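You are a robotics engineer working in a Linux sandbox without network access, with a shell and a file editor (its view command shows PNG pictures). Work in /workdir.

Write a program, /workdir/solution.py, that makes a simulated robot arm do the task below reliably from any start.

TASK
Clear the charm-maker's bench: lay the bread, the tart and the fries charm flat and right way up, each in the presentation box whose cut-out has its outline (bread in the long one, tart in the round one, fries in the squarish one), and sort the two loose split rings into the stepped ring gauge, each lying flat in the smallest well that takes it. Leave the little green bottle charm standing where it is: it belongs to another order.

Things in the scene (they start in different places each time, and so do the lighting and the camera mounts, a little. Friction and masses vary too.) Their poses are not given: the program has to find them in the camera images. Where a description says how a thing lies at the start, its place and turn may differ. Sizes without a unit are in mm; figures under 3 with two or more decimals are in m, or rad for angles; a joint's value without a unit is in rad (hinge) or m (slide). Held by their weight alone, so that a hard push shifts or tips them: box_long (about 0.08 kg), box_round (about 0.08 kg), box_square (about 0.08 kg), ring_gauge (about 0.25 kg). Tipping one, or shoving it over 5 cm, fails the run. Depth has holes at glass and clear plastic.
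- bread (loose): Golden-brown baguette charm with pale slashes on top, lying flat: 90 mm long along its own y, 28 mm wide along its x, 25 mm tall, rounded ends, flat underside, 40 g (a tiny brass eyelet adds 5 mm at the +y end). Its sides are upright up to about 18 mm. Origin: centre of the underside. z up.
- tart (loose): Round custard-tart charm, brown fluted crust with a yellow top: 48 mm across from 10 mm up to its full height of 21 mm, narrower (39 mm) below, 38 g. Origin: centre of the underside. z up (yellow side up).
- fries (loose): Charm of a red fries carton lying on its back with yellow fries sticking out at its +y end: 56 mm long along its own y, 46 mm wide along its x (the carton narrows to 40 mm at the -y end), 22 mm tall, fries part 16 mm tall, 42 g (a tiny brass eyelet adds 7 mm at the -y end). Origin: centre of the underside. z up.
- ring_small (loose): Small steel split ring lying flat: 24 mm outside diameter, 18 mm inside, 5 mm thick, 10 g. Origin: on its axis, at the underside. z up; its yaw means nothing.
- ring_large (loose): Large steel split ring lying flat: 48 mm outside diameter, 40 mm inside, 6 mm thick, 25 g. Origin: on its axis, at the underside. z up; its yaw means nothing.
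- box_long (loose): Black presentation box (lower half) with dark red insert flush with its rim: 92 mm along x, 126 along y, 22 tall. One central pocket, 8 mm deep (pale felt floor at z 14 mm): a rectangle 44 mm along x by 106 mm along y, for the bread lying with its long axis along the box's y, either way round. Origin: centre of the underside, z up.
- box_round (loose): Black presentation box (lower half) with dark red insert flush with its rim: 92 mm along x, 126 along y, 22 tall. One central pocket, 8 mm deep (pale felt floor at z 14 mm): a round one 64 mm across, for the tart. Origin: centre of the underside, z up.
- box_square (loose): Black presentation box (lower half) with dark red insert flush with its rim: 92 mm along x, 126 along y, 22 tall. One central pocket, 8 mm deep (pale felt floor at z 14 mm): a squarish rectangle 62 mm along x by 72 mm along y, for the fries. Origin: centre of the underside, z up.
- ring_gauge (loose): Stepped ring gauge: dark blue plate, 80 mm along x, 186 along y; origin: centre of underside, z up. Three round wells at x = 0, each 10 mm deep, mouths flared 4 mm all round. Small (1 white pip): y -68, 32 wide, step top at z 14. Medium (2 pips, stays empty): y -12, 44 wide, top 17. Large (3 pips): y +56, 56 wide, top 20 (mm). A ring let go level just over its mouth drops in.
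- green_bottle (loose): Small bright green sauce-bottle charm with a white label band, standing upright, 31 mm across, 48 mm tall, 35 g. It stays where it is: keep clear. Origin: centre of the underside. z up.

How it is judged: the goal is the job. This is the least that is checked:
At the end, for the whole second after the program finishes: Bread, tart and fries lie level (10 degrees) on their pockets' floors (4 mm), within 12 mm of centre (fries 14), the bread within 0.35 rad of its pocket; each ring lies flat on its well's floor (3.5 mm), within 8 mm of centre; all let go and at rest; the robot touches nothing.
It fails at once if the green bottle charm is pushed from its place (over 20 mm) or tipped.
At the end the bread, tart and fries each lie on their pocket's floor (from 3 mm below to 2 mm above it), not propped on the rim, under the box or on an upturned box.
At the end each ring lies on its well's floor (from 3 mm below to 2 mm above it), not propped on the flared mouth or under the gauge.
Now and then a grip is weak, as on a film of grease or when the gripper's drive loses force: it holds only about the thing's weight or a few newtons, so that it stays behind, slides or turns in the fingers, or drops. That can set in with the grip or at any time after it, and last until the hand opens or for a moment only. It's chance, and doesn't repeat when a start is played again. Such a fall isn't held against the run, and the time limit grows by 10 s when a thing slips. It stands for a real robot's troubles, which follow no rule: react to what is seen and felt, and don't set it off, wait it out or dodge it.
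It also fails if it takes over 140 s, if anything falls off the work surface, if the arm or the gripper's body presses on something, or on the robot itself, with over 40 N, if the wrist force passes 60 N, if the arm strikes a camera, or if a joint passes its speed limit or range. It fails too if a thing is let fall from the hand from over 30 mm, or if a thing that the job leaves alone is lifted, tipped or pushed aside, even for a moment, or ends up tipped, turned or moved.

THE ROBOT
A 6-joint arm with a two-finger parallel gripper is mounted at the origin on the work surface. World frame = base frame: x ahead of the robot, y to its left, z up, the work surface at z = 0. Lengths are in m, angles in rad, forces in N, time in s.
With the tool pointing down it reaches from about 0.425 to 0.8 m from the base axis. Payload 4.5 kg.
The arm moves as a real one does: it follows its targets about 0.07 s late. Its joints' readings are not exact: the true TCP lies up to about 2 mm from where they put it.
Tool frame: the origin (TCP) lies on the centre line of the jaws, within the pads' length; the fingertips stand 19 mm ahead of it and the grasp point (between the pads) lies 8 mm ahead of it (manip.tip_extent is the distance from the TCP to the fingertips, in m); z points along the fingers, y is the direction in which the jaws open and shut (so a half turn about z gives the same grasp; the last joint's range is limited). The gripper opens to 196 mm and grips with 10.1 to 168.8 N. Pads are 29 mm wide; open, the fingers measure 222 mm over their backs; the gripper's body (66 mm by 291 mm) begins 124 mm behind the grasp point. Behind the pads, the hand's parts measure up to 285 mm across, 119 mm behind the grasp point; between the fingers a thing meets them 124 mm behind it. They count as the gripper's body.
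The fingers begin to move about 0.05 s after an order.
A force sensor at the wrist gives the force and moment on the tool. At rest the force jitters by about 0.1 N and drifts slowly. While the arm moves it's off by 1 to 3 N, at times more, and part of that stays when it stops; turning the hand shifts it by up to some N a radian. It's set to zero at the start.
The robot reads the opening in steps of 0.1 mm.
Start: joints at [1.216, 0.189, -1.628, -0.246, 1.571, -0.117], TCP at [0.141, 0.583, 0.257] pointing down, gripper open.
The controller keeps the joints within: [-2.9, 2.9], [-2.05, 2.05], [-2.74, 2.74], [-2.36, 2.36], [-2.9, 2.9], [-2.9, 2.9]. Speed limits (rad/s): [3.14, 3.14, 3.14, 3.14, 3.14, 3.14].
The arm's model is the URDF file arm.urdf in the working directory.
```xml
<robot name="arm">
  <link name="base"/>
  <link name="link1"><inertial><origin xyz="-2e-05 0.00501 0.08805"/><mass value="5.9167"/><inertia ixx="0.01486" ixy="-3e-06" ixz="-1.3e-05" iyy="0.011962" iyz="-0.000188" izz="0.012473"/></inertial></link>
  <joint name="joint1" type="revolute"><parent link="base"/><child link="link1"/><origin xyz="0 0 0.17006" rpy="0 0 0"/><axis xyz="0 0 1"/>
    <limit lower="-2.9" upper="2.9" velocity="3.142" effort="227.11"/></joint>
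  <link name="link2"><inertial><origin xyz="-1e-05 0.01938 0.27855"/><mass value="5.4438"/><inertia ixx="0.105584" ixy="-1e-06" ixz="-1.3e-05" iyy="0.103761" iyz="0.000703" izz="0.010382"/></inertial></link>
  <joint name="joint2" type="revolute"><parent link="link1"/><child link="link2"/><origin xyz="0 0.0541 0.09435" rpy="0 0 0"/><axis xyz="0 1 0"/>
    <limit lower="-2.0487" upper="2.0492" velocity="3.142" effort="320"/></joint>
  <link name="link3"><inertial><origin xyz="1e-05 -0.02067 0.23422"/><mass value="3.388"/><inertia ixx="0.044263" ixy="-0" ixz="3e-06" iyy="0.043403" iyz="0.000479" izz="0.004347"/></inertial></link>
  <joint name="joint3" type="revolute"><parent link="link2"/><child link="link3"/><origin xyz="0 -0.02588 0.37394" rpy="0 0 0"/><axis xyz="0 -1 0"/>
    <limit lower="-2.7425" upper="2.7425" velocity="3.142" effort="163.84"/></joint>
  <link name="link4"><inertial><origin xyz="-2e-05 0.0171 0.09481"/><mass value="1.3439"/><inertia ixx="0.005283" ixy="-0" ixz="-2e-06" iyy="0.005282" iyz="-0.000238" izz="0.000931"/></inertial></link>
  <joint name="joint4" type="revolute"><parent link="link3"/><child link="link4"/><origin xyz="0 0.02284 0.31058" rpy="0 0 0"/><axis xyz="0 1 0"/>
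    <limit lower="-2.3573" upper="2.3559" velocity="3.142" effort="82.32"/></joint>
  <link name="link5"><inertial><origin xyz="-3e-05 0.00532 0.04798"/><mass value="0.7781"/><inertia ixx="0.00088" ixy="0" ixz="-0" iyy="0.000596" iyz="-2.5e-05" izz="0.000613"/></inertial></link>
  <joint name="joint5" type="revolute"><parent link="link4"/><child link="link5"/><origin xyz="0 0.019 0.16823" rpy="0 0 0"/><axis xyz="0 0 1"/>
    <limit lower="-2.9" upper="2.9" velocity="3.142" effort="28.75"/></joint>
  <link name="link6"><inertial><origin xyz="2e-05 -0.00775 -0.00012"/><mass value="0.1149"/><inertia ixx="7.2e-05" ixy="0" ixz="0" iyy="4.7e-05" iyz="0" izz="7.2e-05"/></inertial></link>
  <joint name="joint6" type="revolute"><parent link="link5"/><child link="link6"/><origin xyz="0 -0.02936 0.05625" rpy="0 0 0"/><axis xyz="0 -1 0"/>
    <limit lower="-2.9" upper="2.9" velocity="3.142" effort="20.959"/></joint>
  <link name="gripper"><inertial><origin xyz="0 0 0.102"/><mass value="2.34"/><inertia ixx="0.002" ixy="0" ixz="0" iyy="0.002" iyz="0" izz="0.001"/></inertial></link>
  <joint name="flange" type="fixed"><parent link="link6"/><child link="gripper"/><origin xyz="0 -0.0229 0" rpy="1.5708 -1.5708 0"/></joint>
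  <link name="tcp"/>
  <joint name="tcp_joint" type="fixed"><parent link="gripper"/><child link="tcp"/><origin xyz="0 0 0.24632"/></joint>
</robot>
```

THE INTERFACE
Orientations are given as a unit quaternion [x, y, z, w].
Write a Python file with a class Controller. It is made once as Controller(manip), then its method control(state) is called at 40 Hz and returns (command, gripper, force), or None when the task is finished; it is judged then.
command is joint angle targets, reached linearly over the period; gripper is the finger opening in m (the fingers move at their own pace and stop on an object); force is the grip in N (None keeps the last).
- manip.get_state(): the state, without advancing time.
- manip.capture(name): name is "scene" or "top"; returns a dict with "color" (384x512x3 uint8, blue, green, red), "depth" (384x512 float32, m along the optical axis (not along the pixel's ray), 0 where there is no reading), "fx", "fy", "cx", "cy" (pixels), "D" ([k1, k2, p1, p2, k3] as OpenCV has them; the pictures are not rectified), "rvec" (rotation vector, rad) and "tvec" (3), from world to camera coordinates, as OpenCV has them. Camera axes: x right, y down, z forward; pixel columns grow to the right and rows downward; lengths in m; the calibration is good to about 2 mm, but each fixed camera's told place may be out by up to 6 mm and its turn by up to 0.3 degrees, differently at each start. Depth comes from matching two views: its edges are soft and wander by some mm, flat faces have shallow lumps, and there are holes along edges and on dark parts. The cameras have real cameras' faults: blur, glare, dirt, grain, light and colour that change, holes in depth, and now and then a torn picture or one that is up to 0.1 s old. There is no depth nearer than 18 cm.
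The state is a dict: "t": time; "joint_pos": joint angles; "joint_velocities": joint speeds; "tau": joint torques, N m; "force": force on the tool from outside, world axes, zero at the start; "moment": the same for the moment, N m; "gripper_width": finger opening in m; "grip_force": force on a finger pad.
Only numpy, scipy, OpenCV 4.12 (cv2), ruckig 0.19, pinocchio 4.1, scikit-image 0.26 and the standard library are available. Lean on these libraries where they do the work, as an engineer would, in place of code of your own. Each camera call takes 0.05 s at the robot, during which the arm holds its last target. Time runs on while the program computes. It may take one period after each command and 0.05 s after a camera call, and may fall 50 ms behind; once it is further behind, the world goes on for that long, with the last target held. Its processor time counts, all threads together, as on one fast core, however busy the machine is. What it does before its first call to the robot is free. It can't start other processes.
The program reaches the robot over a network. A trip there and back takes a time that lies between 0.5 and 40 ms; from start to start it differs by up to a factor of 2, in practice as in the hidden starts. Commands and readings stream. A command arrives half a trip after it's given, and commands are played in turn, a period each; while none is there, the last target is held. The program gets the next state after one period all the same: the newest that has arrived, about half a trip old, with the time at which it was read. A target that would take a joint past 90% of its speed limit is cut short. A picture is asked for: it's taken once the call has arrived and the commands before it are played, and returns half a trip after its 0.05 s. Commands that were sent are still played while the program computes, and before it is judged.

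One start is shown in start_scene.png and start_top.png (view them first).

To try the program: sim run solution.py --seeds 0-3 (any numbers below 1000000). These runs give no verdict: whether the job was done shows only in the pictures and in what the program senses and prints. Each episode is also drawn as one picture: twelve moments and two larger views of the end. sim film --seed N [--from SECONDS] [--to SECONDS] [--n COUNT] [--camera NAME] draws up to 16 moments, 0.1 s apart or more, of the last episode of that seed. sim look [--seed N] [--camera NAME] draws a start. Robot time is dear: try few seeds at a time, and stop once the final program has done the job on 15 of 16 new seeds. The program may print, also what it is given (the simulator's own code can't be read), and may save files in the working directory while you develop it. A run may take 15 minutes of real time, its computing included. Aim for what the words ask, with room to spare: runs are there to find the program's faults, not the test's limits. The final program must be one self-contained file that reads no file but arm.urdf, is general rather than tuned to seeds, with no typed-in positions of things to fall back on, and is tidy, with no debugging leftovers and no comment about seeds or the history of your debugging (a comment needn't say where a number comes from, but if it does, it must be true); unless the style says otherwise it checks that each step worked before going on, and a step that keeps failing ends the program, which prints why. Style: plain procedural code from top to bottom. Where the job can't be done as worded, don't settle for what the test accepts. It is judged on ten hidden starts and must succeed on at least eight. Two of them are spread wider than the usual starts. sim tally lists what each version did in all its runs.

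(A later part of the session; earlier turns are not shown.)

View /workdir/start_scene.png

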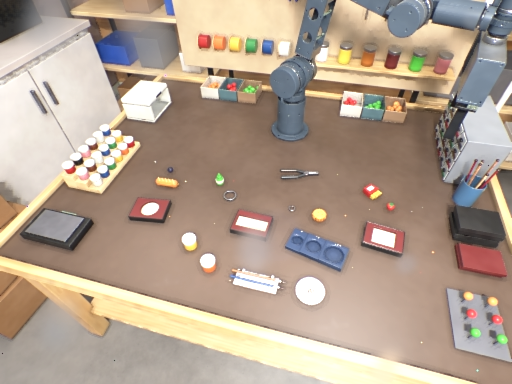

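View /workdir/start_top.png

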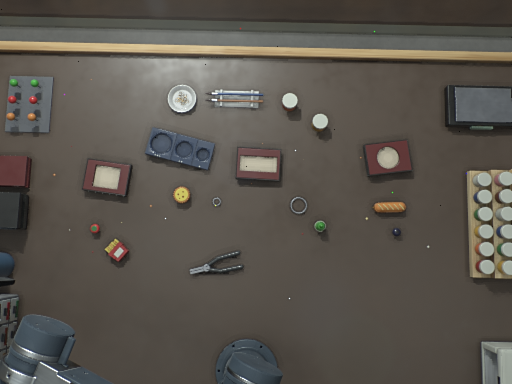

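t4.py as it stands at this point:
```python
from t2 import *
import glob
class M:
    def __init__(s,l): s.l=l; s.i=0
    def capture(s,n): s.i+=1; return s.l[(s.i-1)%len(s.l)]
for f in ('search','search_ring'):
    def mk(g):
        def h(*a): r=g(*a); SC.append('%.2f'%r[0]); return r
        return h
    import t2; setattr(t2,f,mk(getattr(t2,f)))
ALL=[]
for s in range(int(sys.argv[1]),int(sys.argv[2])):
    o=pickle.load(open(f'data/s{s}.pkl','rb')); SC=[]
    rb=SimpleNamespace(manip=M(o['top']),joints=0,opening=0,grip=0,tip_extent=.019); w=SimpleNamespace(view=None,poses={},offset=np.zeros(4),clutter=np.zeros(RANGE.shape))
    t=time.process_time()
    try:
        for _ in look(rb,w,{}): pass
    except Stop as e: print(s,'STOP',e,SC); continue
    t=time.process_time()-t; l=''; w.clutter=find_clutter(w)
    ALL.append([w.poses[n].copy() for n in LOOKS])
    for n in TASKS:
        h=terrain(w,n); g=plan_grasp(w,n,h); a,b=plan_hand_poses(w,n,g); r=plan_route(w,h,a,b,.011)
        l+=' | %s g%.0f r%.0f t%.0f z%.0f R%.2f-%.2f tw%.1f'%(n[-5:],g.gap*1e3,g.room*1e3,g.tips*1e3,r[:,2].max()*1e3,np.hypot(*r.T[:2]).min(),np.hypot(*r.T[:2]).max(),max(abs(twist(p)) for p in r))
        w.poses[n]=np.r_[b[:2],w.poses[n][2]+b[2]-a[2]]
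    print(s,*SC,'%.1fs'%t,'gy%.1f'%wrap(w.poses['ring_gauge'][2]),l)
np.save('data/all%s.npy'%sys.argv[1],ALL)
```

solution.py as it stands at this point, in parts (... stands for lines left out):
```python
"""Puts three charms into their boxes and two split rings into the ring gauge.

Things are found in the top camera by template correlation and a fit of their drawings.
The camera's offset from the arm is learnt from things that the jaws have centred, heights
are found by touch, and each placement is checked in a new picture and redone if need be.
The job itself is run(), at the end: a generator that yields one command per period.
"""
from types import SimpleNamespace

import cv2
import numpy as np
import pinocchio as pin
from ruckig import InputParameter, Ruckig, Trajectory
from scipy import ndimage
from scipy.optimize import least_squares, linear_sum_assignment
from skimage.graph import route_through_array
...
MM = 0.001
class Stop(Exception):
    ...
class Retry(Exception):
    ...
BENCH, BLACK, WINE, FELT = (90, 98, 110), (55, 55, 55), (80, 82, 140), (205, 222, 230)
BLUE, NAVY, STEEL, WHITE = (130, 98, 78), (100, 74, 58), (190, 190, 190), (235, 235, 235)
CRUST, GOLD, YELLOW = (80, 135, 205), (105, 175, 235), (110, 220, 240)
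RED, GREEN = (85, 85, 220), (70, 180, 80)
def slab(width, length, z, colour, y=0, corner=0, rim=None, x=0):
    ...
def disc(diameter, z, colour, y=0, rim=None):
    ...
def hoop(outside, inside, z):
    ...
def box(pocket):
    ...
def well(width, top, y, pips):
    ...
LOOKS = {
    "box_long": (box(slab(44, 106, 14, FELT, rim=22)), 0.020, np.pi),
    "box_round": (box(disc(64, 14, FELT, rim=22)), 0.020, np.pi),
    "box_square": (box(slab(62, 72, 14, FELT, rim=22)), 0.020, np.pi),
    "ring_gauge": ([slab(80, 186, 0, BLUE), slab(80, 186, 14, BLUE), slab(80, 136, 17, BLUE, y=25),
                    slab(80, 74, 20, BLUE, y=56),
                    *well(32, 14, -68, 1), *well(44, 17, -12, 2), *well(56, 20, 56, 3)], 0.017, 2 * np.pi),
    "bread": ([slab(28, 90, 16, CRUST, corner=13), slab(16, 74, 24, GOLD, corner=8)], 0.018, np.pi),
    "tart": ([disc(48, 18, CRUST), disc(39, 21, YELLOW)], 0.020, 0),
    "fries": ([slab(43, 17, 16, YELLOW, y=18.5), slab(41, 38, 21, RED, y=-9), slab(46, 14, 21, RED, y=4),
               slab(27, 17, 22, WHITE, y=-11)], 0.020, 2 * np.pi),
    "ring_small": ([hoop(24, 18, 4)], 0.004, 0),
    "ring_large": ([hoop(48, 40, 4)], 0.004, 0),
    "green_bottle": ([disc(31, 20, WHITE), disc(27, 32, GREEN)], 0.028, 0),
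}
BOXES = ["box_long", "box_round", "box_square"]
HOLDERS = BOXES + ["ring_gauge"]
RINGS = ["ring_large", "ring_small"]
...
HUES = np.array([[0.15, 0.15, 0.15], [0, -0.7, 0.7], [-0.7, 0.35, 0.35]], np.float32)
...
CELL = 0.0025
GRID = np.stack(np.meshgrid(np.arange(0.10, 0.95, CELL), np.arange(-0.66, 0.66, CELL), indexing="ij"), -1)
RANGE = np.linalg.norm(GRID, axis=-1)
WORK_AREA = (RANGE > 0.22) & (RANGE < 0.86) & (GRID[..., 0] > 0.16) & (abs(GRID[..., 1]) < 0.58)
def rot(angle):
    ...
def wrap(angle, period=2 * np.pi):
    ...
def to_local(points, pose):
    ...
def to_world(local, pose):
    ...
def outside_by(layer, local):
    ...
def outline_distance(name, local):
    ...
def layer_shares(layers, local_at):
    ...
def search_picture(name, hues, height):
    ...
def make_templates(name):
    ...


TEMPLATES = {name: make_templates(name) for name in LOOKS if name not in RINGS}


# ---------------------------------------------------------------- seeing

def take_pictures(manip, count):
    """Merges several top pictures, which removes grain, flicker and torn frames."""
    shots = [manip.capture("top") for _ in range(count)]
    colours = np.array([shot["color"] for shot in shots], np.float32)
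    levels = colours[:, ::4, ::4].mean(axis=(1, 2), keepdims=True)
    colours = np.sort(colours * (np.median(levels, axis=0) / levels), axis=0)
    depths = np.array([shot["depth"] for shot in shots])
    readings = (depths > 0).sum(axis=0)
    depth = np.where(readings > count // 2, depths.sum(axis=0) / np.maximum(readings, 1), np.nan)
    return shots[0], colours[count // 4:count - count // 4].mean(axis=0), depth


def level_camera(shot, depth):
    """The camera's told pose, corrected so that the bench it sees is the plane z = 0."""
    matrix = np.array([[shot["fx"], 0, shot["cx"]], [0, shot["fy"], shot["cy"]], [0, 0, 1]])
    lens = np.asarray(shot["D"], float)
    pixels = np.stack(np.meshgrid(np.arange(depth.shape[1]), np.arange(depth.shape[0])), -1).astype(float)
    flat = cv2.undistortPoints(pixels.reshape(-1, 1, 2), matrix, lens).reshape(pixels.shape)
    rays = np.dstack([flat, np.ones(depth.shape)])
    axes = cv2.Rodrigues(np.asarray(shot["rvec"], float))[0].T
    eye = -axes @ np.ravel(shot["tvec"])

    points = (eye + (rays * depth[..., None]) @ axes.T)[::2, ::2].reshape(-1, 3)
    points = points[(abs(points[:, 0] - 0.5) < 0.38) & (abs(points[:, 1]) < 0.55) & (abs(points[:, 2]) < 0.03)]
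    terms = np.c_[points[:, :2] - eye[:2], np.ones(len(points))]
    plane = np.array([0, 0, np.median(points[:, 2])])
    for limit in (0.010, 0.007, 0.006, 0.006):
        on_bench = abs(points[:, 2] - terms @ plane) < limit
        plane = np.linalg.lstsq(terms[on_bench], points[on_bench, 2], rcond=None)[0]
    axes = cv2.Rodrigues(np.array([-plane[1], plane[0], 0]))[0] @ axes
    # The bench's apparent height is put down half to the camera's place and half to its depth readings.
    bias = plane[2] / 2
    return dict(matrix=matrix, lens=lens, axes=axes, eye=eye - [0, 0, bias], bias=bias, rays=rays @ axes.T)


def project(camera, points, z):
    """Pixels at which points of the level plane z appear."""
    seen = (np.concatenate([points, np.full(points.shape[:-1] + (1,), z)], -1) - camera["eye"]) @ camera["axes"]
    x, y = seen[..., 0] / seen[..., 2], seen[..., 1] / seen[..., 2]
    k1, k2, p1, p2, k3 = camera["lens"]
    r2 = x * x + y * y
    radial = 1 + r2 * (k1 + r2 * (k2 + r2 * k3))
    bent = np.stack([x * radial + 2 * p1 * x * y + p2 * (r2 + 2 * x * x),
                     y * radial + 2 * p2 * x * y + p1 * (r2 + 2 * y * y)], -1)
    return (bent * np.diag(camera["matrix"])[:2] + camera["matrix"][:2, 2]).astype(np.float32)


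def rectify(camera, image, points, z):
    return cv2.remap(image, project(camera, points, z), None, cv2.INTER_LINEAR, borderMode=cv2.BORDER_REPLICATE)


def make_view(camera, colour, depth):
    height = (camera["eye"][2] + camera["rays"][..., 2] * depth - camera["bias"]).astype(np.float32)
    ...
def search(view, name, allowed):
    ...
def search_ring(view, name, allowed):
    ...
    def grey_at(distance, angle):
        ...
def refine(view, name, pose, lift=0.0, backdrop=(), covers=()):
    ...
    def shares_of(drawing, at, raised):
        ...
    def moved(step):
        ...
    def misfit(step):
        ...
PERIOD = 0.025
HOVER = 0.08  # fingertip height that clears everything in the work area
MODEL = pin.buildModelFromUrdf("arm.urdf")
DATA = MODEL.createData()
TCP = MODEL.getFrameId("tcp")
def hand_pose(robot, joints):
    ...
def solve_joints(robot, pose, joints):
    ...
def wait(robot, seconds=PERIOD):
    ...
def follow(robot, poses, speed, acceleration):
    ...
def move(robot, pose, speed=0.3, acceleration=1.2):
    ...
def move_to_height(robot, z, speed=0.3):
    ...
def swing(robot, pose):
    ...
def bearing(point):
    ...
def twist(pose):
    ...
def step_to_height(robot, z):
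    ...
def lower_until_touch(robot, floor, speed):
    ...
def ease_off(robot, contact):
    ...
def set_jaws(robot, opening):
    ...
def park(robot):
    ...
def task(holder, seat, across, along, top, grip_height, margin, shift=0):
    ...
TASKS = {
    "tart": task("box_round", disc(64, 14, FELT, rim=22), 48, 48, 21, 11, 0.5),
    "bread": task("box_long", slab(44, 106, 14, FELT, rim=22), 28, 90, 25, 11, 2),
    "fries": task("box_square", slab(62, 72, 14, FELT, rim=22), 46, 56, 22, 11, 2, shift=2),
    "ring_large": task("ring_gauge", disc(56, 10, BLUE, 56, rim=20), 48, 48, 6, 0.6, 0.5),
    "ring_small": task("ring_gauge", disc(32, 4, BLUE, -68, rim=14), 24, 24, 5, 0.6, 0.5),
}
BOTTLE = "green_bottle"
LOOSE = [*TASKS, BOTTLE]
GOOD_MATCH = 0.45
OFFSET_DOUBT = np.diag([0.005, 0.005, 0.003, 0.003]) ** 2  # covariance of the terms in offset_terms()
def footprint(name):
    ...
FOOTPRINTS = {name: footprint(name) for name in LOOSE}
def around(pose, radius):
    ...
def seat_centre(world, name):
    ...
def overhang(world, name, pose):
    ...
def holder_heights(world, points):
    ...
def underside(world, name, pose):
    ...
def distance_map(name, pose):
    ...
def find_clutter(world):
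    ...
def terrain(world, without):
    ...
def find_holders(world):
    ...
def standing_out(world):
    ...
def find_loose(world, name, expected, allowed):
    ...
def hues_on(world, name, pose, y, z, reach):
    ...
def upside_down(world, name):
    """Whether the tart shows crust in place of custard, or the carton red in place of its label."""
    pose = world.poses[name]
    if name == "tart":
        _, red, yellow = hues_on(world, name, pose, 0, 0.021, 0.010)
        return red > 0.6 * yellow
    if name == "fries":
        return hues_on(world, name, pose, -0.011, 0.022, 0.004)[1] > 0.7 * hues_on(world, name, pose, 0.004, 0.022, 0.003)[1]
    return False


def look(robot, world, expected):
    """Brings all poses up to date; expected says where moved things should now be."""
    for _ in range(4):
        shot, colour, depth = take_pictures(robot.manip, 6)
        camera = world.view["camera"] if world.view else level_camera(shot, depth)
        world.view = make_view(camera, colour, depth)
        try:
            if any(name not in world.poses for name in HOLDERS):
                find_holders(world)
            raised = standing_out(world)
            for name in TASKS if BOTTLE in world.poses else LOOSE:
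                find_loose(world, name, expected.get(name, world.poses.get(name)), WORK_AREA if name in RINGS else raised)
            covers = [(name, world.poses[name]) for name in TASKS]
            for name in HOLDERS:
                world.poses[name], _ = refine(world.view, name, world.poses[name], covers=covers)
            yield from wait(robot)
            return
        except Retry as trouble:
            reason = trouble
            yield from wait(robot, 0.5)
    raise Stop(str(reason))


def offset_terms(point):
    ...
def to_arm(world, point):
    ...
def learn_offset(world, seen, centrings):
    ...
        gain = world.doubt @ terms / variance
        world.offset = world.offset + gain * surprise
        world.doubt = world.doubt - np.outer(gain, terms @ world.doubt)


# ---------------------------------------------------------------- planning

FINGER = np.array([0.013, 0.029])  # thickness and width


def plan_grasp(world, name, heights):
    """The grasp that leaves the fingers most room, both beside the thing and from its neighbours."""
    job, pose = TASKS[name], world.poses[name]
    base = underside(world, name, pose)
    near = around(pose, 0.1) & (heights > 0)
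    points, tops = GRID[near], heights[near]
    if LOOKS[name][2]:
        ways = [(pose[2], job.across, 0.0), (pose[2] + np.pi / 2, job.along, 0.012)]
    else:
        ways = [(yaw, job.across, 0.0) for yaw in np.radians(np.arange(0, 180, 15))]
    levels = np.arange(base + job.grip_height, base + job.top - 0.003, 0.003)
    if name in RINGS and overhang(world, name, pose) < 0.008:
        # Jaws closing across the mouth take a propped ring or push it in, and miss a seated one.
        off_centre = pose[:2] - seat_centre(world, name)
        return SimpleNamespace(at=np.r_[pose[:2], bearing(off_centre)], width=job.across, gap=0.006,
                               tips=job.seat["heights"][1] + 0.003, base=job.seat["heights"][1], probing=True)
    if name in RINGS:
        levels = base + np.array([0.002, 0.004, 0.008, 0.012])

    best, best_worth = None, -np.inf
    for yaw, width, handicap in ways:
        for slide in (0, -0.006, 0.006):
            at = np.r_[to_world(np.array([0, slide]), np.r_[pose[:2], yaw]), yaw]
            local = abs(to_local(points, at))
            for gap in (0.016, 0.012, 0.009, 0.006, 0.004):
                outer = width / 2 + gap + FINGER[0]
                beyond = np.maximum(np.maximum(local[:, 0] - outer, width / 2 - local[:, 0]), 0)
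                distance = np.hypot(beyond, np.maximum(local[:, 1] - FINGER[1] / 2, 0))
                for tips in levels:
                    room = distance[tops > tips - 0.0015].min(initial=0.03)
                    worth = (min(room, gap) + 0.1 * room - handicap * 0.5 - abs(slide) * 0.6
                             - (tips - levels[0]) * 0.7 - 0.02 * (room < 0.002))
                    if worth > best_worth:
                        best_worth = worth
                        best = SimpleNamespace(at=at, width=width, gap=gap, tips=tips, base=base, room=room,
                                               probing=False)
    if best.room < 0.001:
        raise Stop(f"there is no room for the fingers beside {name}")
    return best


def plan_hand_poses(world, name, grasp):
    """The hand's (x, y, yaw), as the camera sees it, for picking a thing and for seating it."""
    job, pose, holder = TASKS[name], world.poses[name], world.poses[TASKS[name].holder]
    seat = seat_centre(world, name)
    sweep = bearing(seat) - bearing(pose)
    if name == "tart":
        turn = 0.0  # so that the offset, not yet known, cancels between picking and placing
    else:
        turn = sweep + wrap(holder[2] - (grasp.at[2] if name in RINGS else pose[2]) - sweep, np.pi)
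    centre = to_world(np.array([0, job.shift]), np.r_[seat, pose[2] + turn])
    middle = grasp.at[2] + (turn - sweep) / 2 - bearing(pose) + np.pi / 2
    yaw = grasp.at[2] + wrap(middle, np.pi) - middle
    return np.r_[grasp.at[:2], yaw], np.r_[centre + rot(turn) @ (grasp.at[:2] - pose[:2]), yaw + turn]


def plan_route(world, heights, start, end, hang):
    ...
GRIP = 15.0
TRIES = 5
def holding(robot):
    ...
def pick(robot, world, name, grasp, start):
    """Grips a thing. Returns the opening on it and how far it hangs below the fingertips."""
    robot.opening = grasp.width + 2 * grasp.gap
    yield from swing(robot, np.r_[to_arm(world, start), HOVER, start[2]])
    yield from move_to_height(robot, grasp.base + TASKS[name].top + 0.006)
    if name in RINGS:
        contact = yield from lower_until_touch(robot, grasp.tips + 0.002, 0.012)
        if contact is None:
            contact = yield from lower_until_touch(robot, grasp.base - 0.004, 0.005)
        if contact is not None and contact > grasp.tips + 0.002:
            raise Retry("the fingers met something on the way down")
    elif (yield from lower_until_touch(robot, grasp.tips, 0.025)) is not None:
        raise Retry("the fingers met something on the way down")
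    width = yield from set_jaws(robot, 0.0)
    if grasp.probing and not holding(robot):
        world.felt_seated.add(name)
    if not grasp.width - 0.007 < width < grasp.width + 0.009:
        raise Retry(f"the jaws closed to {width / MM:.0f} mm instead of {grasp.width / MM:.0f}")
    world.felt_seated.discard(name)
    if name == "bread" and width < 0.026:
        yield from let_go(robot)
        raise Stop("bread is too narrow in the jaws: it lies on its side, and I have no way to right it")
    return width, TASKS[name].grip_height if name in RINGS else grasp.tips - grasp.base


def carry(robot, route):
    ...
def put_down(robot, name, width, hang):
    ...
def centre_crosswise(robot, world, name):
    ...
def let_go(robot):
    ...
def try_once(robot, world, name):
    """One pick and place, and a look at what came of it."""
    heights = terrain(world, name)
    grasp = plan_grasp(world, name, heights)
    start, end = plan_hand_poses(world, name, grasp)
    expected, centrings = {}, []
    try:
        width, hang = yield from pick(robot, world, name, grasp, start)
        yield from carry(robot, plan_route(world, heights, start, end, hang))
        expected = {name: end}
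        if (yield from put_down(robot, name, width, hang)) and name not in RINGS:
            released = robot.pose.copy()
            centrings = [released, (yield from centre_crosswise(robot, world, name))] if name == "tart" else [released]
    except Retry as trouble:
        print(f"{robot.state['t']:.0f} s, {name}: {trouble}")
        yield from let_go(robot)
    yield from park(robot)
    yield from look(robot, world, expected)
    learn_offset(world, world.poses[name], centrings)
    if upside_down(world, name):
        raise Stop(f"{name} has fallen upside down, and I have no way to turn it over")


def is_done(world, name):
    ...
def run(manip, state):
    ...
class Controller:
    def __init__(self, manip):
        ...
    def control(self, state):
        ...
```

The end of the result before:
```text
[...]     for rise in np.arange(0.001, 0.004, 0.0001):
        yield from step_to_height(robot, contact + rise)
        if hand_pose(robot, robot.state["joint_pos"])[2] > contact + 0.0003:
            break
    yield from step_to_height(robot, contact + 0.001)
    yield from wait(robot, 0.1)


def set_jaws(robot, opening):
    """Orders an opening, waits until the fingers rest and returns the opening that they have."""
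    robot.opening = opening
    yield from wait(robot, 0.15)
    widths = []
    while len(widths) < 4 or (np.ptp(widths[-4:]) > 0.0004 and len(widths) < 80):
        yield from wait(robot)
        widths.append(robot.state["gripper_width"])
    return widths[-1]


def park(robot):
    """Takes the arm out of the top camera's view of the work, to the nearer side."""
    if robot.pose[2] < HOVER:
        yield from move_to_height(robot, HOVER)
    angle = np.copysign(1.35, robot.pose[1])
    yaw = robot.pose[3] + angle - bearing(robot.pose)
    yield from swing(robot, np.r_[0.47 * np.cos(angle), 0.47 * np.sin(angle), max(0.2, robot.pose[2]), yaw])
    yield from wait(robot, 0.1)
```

```bash
cd /workdir; python3 - <<'E'
import re
def sub(s,a,b):
    assert a in s, a
    return s.replace(a,b)
def named(s):
    s=re.sub(r'LOOKS\[(\w+)\]\[0\]',r'LOOKS[\1].layers',s); s=re.sub(r'LOOKS\[(\w+)\]\[1\]',r'LOOKS[\1].level',s); return re.sub(r'LOOKS\[(\w+)\]\[2\]',r'LOOKS[\1].period',s)
s=open('p_head.py').read()
s=sub(s,'from types','from collections import namedtuple\nfrom types'); open('p_head.py','w').write(s)
s=named(open('p_see.py').read())
a=s.index('LOOKS = {'); b=s.index('BOXES = [')
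s=s[:a]+'''Look = namedtuple("Look", "layers level period")
LOOKS = {
    "box_long": Look(box(slab(44, 106, 14, FELT, rim=22)), 0.020, np.pi),
    "box_round": Look(box(disc(64, 14, FELT, rim=22)), 0.020, np.pi),
    "box_square": Look(box(slab(62, 72, 14, FELT, rim=22)), 0.020, np.pi),
    "ring_gauge": Look([slab(80, 186, 0, BLUE), slab(80, 186, 14, BLUE), slab(80, 136, 17, BLUE, y=25),
                        slab(80, 74, 20, BLUE, y=56),
                        *well(32, 14, -68, 1), *well(44, 17, -12, 2), *well(56, 20, 56, 3)], 0.017, 2 * np.pi),
    "bread": Look([slab(28, 90, 16, CRUST, corner=13), slab(16, 74, 24, GOLD, corner=8)], 0.018, np.pi),
    "tart": Look([disc(48, 18, CRUST), disc(39, 21, YELLOW)], 0.020, 0),
    "fries": Look([slab(43, 17, 16, YELLOW, y=18.5), slab(41, 38, 21, RED, y=-9), slab(46, 14, 21, RED, y=4),
                   slab(27, 17, 22, WHITE, y=-11)], 0.020, 2 * np.pi),
    "ring_small": Look([hoop(24, 18, 4)], 0.004, 0),
    "ring_large": Look([hoop(48, 40, 4)], 0.004, 0),
    "green_bottle": Look([disc(31, 20, WHITE), disc(27, 32, GREEN)], 0.028, 0),
}
'''+s[b:]
a=s.index('def take_pictures'); b=s.index('    axes = cv2.Rodrigues(np.asarray')
s=s[:a]+'''def camera_matrix(shot):
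    return np.array([[shot["fx"], 0, shot["cx"]], [0, shot["fy"], shot["cy"]], [0, 0, 1]])


def take_pictures(manip, count):
    """Merges several top pictures, which removes grain, flicker and torn frames, and undistorts them."""
    shots = [manip.capture("top") for _ in range(count)]
    colours = np.array([shot["color"] for shot in shots], np.float32)
    levels = colours[:, ::4, ::4].mean(axis=(1, 2), keepdims=True)
    colours = np.sort(colours * (np.median(levels, axis=0) / levels), axis=0)
    colour = colours[count // 4:count - count // 4].mean(axis=0)
    depths = np.array([shot["depth"] for shot in shots])
    readings = (depths > 0).sum(axis=0)
    depth = np.where(readings > count // 2, depths.sum(axis=0) / np.maximum(readings, 1), np.nan)
    matrix, lens = camera_matrix(shots[0]), np.asarray(shots[0]["D"], float)
    maps = cv2.initUndistortRectifyMap(matrix, lens, None, matrix, depth.shape[::-1], cv2.CV_32FC1)
    return shots[0], cv2.remap(colour, *maps, cv2.INTER_LINEAR), cv2.remap(depth, *maps, cv2.INTER_NEAREST)


def level_camera(shot, depth):
    """The camera's told pose, corrected so that the bench it sees is the plane z = 0."""
    matrix = camera_matrix(shot)
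    rows, cols = np.indices(depth.shape)
    rays = np.dstack([cols, rows, np.ones(depth.shape)]) @ np.linalg.inv(matrix).T
'''+s[b:]
s=sub(s,'lens=lens, ','')
a=s.index('    x, y = seen[..., 0]'); b=s.index('def rectify')
s=s[:a]+'''    return (seen @ camera["matrix"][:2].T / seen[..., 2:]).astype(np.float32)


'''+s[b:]
open('p_see.py','w').write(s)

s=named(open('p_job.py').read())
s=sub(s,'''        return hues_on(world, name, pose, -0.011, 0.022, 0.004)[1] > 0.7 * hues_on(world, name, pose, 0.004, 0.022, 0.003)[1]
''','''        label = hues_on(world, name, pose, -0.011, 0.022, 0.004)
        carton = hues_on(world, name, pose, 0.004, 0.022, 0.003)
        return label[1] > 0.7 * carton[1]
''')
s=sub(s,'''                find_loose(world, name, expected.get(name, world.poses.get(name)), WORK_AREA if name in RINGS else raised)
''','''                where = expected.get(name, world.poses.get(name))
                find_loose(world, name, where, WORK_AREA if name in RINGS else raised)
''')
s=sub(s,'''            released = robot.pose.copy()
            centrings = [released, (yield from centre_crosswise(robot, world, name))] if name == "tart" else [released]
''','''            hands = [robot.pose.copy()]
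            if name == "tart":
                hands.append((yield from centre_crosswise(robot, world, name)))
            centrings = hands
''')
a=s.index('def plan_grasp'); b=s.index('def plan_hand_poses')
s=s[:a]+'''def plan_probe(world, name):
    """A grasp across a well's mouth: it takes a propped ring or pushes it in, and misses a seated one."""
    job, pose = TASKS[name], world.poses[name]
    mouth = job.seat["heights"][1]
    if name == "ring_small":
        yaw = world.poses[job.holder][2]  # keeps the fingers off the higher step beside it
    else:
        yaw = bearing(pose[:2] - seat_centre(world, name))
    return SimpleNamespace(at=np.r_[pose[:2], yaw], width=job.across, gap=0.006, tips=mouth + 0.003, base=mouth,
                           probing=True)


def plan_grasp(world, name, heights):
    """The grasp that leaves the fingers most room, both beside the thing and from its neighbours."""
    job, pose = TASKS[name], world.poses[name]
    if name in RINGS and overhang(world, name, pose) < 0.008:
        return plan_probe(world, name)
    base = underside(world, name, pose)
    near = around(pose, 0.1) & (heights > 0)
    points, tops = GRID[near], heights[near]
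    if LOOKS[name].period:
        ways = [(pose[2], job.across, 0.0), (pose[2] + np.pi / 2, job.along, 0.006)]
    else:
        ways = [(yaw, job.across, 0.0) for yaw in np.radians(np.arange(0, 180, 15))]
    if name in RINGS:
        levels = base + np.array([0.002, 0.004, 0.008, 0.012])
    else:
        levels = np.arange(base + job.grip_height, base + job.top - 0.003, 0.003)

    best, best_worth = None, -np.inf
    for (yaw, width, handicap), slide in product(ways, (0, -0.006, 0.006)):
        at = np.r_[to_world(np.array([0, slide]), np.r_[pose[:2], yaw]), yaw]
        across, along = abs(to_local(points, at)).T
        for gap in (0.016, 0.012, 0.009, 0.006, 0.004):
            beyond = np.maximum(across - (width / 2 + gap + FINGER_THICKNESS), width / 2 - across)
            distance = np.hypot(beyond.clip(0), (along - FINGER_WIDTH / 2).clip(0))
            for tips in levels:
                room = distance[tops > tips - 0.0015].min(initial=0.03)
                # Lengthwise, off-centre and shallow grips are taken only for a clear gain in room.
                worth = (min(room, gap, 0.012) + 0.1 * room + 0.2 * gap - 0.02 * (room < 0.002)
                         - handicap - 0.6 * abs(slide) - 0.9 * (tips - levels[0]))
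                if worth > best_worth:
                    best_worth = worth
                    best = SimpleNamespace(at=at, width=width, gap=gap, tips=tips, base=base, room=room,
                                           probing=False)
    if best.room < 0.001:
        raise Stop(f"there is no room for the fingers beside {name}")
    return best


'''+s[b:]
s=sub(s,'FINGER = np.array([0.013, 0.029])  # thickness and width','FINGER_THICKNESS, FINGER_WIDTH = 0.013, 0.029')
s=sub(s,'and I have no way to right it','and this program can\'t right it').replace('bread is too narrow in the jaws: it lies','bread lies').replace("bread lies on its side,","bread is narrow in the jaws, so it lies on its side,")
s=sub(s,'and I have no way to turn it over',"and this program can't turn it over")
open('p_job.py','w').write(s)
s=open('p_head.py').read(); open('p_head.py','w').write(sub(s,'from types','from itertools import product\nfrom types'))
E
sed -i 's/LOOKS\[n\]\[1\]/LOOKS[n].level/' t2.py
cat p_head.py p_see.py p_move.py p_job.py > solution.py; awk 'length>118{print FILENAME": "FNR}' solution.py
export OMP_NUM_THREADS=1; (python3 t4.py 100 110 & python3 t4.py 110 119 & python3 t4.py 119 128 &  python3 t4.py 0 16 ; wait) | sort -n | sed -E 's/ R[0-9.-]+//g; s/ tw[0-9.]+//g'
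```

```text
0 0.94 0.95 0.92 0.90 0.97 0.94 0.91 0.85 0.89 0.93 3.0s gy-0.2  | tart g16 r30 t11 z45 | bread g16 r30 t11 z45 | fries g16 r30 t11 z45 | large g16 r30 t2 z45 | small g16 r30 t2 z45
1 0.95 0.92 0.93 0.88 0.95 0.93 0.95 0.84 0.86 0.92 2.9s gy-0.0  | tart g16 r30 t11 z45 | bread g16 r30 t11 z45 | fries g16 r30 t11 z45 | large g16 r30 t2 z45 | small g16 r30 t2 z45
2 0.94 0.95 0.92 0.86 0.93 0.93 0.92 0.92 0.83 0.91 3.0s gy0.1  | tart g16 r30 t11 z45 | bread g16 r17 t11 z45 | fries g16 r30 t11 z45 | large g16 r30 t2 z45 | small g16 r30 t2 z45
3 0.94 0.93 0.88 0.94 0.97 0.92 0.94 0.89 0.83 0.88 3.0s gy0.3  | tart g16 r30 t11 z45 | bread g16 r30 t11 z45 | fries g16 r28 t11 z45 | large g16 r30 t2 z45 | small g16 r28 t2 z45
4 0.94 0.96 0.93 0.84 0.97 0.93 0.91 0.88 0.76 0.92 3.0s gy-0.1  | tart g16 r30 t11 z45 | bread g16 r30 t11 z45 | fries g16 r30 t11 z45 | large g16 r30 t2 z45 | small g16 r30 t2 z45
5 0.94 0.90 0.90 0.89 0.94 0.89 0.92 0.85 0.81 0.88 2.8s gy0.2  | tart g16 r30 t11 z45 | bread g16 r30 t11 z45 | fries g16 r30 t11 z45 | large g16 r30 t2 z45 | small g16 r30 t2 z45
6 0.91 0.94 0.90 0.87 0.95 0.96 0.93 0.89 0.88 0.93 2.8s gy0.2  | tart g16 r30 t11 z45 | bread g16 r30 t11 z45 | fries g16 r30 t11 z45 | large g16 r30 t2 z45 | small g16 r30 t2 z45
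7 0.93 0.95 0.90 0.85 0.95 0.91 0.94 0.84 0.84 0.92 2.8s gy0.0  | tart g16 r30 t11 z45 | bread g16 r30 t11 z45 | fries g16 r30 t11 z45 | large g16 r30 t2 z45 | small g16 r30 t2 z45
8 0.93 0.93 0.89 0.91 0.94 0.93 0.93 0.90 0.82 0.85 2.8s gy-0.0  | tart g16 r30 t11 z45 | bread g16 r30 t11 z45 | fries g16 r19 t11 z45 | large g16 r30 t2 z45 | small g16 r30 t2 z54
9 0.94 0.96 0.95 0.89 0.97 0.85 0.89 0.91 0.87 0.89 2.9s gy0.2  | tart g16 r28 t11 z48 | bread g16 r30 t11 z45 | fries g16 r30 t11 z45 | large g16 r30 t2 z45 | small g16 r30 t2 z45
10 0.95 0.94 0.91 0.93 0.97 0.95 0.94 0.87 0.80 0.87 3.0s gy0.3  | tart g16 r30 t11 z45 | bread g16 r30 t11 z45 | fries g16 r28 t11 z45 | large g16 r30 t2 z45 | small g16 r30 t2 z45
11 0.95 0.96 0.89 0.93 0.89 0.87 0.93 0.87 0.85 0.91 2.9s gy0.2  | tart g16 r30 t11 z45 | bread g16 r30 t11 z45 | fries g16 r30 t11 z45 | large g16 r30 t2 z45 | small g16 r30 t2 z45
12 0.94 0.93 0.90 0.85 0.95 0.94 0.89 0.90 0.90 0.84 3.1s gy-0.0  | tart g16 r30 t11 z45 | bread g16 r30 t11 z45 | fries g16 r30 t11 z45 | large g16 r30 t2 z45 | small g16 r30 t2 z45
13 0.93 0.94 0.93 0.87 0.98 0.89 0.92 0.88 0.84 0.90 2.7s gy-0.1  | tart g16 r30 t11 z48 | bread g16 r19 t11 z45 | fries g16 r30 t11 z45 | large g16 r30 t2 z45 | small g16 r30 t2 z45
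14 0.94 0.96 0.92 0.85 0.96 0.95 0.92 0.88 0.89 0.92 2.7s gy0.0  | tart g16 r30 t11 z45 | bread g16 r30 t11 z45 | fries g16 r30 t11 z45 | large g16 r29 t2 z45 | small g16 r30 t2 z45
15 0.95 0.94 0.90 0.92 0.96 0.93 0.84 0.90 0.90 0.89 3.1s gy0.2  | tart g16 r30 t11 z48 | bread g16 r13 t11 z45 | fries g16 r30 t11 z45 | large g16 r30 t2 z45 | small g16 r30 t2 z45
100 0.95 0.94 0.94 0.87 0.95 0.92 0.92 0.88 0.82 0.91 3.0s gy0.0  | tart g16 r30 t11 z45 | bread g16 r25 t11 z45 | fries g16 r30 t11 z45 | large g16 r30 t2 z45 | small g16 r30 t2 z45
101 0.89 0.89 0.83 0.88 0.97 0.92 0.91 0.88 0.86 0.89 3.1s gy0.0  | tart g16 r30 t11 z45 | bread g12 r12 t11 z45 | fries g16 r30 t11 z45 | large g16 r30 t2 z59 | small g16 r30 t2 z45
102 0.92 0.93 0.90 0.91 0.96 0.94 0.90 0.92 0.81 0.82 2.9s gy0.3  | tart g16 r30 t11 z48 | bread g16 r25 t11 z45 | fries g16 r28 t11 z45 | large g16 r30 t2 z45 | small g16 r30 t2 z45
103 0.94 0.95 0.92 0.94 0.95 0.92 0.93 0.82 0.84 0.91 2.7s gy-0.2  | tart g16 r30 t11 z45 | bread g16 r30 t11 z69 | fries g16 r30 t11 z45 | large g16 r30 t2 z45 | small g16 r30 t2 z45
104 0.93 0.96 0.92 0.86 0.95 0.91 0.93 0.90 0.85 0.88 2.6s gy-0.0  | tart g16 r30 t11 z45 | bread g16 r25 t11 z45 | fries g16 r28 t11 z45 | large g16 r30 t2 z45 | small g16 r30 t2 z45
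105 0.94 0.91 0.89 0.81 0.96 0.91 0.95 0.91 0.83 0.91 3.0s gy0.0  | tart g16 r30 t11 z48 | bread g16 r30 t11 z45 | fries g16 r30 t11 z45 | large g16 r30 t2 z45 | small g16 r30 t2 z45
106 0.93 0.95 0.88 0.91 0.94 0.92 0.91 0.91 0.90 0.86 2.9s gy-0.3  | tart g16 r30 t11 z45 | bread g16 r25 t11 z45 | fries g16 r30 t11 z45 | large g16 r30 t2 z45 | small g16 r30 t2 z45
107 0.94 0.94 0.91 0.92 0.96 0.94 0.94 0.89 0.84 0.89 2.7s gy0.3  | tart g16 r30 t11 z45 | bread g16 r30 t11 z45 | fries g16 r30 t11 z45 | large g16 r30 t2 z45 | small g16 r28 t2 z71
108 0.94 0.92 0.86 0.87 0.97 0.90 0.95 0.89 0.85 0.88 2.8s gy-0.2  | tart g16 r30 t11 z45 | bread g16 r30 t11 z45 | fries g16 r22 t11 z45 | large g16 r30 t2 z45 | small g16 r30 t2 z45
109 0.92 0.94 0.93 0.93 0.94 0.93 0.89 0.88 0.86 0.90 3.0s gy0.2  | tart g16 r30 t11 z45 | bread g16 r30 t11 z45 | fries g16 r30 t11 z62 | large g16 r30 t2 z45 | small g16 r30 t2 z45
110 0.92 0.93 0.90 0.83 0.95 0.91 0.92 0.89 0.81 0.88 2.9s gy0.1  | tart g16 r30 t11 z45 | bread g16 r30 t11 z45 | fries g16 r24 t11 z45 | large g16 r30 t2 z45 | small g16 r30 t2 z45
111 0.94 0.94 0.87 0.95 0.94 0.93 0.91 0.88 0.84 0.91 2.8s gy0.3  | tart g16 r30 t11 z45 | bread g16 r30 t11 z45 | fries g16 r26 t11 z45 | large g16 r30 t2 z45 | small g16 r30 t2 z45
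112 0.94 0.94 0.91 0.88 0.95 0.91 0.89 0.85 0.84 0.87 3.5s gy0.0  | tart g16 r30 t11 z45 | bread g16 r30 t11 z45 | fries g16 r30 t11 z45 | large g16 r30 t2 z45 | small g16 r30 t2 z45
113 0.89 0.91 0.90 0.84 0.98 0.93 0.93 0.90 0.87 0.86 3.7s gy0.1  | tart g16 r30 t11 z45 | bread g16 r30 t11 z45 | fries g16 r30 t11 z45 | large g16 r30 t2 z45 | small g16 r30 t2 z45
114 0.91 0.91 0.87 0.92 0.95 0.91 0.93 0.86 0.87 0.82 2.9s gy0.3  | tart g16 r30 t11 z45 | bread g16 r30 t11 z45 | fries g16 r30 t11 z45 | large g16 r30 t2 z45 | small g16 r30 t2 z45
115 0.95 0.95 0.91 0.83 0.95 0.92 0.89 0.86 0.77 0.88 3.0s gy0.1  | tart g16 r24 t11 z45 | bread g16 r30 t11 z45 | fries g16 r27 t11 z45 | large g16 r30 t2 z45 | small g16 r30 t2 z45
116 0.93 0.91 0.90 0.86 0.97 0.93 0.93 0.90 0.87 0.88 2.9s gy-0.1  | tart g16 r30 t11 z45 | bread g16 r30 t11 z45 | fries g16 r30 t14 z45 | large g16 r30 t2 z45 | small g16 r30 t2 z45
117 0.89 0.90 0.85 0.91 0.93 0.91 0.92 0.91 0.82 0.86 2.8s gy0.2  | tart g16 r30 t11 z45 | bread g16 r30 t11 z45 | fries g16 r30 t11 z45 | large g16 r30 t2 z45 | small g16 r30 t2 z45
118 0.95 0.95 0.93 0.85 0.96 0.92 0.91 0.87 0.81 0.93 3.1s gy0.1  | tart g16 r30 t11 z45 | bread g16 r30 t11 z45 | fries g16 r30 t11 z45 | large g16 r30 t2 z45 | small g16 r19 t2 z45
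119 0.94 0.96 0.94 0.83 0.92 0.90 0.94 0.89 0.86 0.92 2.6s gy-0.1  | tart g16 r30 t11 z48 | bread g16 r30 t11 z45 | fries g16 r30 t11 z45 | large g16 r30 t2 z45 | small g16 r30 t2 z45
120 0.92 0.94 0.94 0.85 0.98 0.95 0.94 0.91 0.81 0.91 3.0s gy-0.1  | tart g16 r30 t11 z48 | bread g16 r30 t11 z45 | fries g16 r30 t11 z45 | large g16 r30 t2 z45 | small g16 r30 t2 z45
121 0.92 0.92 0.92 0.85 0.93 0.92 0.91 0.78 0.80 0.87 2.8s gy0.1  | tart g16 r22 t11 z48 | bread g16 r30 t11 z45 | fries g12 r10 t11 z45 | large g16 r30 t2 z45 | small g16 r30 t2 z45
122 0.94 0.91 0.87 0.89 0.93 0.91 0.89 0.80 0.82 0.87 2.9s gy-0.0  | tart g16 r30 t11 z45 | bread g16 r30 t11 z45 | fries g16 r19 t11 z45 | large g16 r30 t2 z45 | small g16 r30 t2 z45
123 0.93 0.95 0.91 0.82 0.91 0.91 0.91 0.80 0.74 0.85 3.1s gy0.1  | tart g16 r30 t11 z48 | bread g16 r30 t11 z45 | fries g16 r30 t11 z45 | large g16 r30 t2 z45 | small g16 r30 t2 z45
124 0.94 0.93 0.89 0.91 0.96 0.96 0.95 0.87 0.92 0.90 3.1s gy-0.0  | tart g16 r30 t11 z45 | bread g16 r30 t11 z45 | fries g16 r30 t11 z45 | large g16 r30 t2 z47 | small g16 r30 t2 z45
125 0.93 0.93 0.91 0.92 0.94 0.83 0.90 0.85 0.79 0.81 3.0s gy-0.3  | tart g16 r30 t11 z45 | bread g16 r30 t11 z45 | fries g16 r30 t11 z71 | large g16 r30 t2 z45 | small g16 r30 t2 z45
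126 0.96 0.96 0.94 0.88 0.94 0.93 0.93 0.92 0.87 0.92 2.7s gy-0.1  | tart g16 r30 t11 z45 | bread g16 r30 t11 z45 | fries g16 r12 t11 z45 | large g16 r30 t2 z45 | small g16 r30 t2 z45
127 0.93 0.96 0.93 0.87 0.94 0.88 0.89 0.87 0.87 0.87 2.7s gy-0.1  | tart g16 r30 t11 z45 | bread g16 r30 t11 z45 | fries g16 r30 t11 z45 | large g16 r30 t2 z45 | small g16 r19 t2 z71
```

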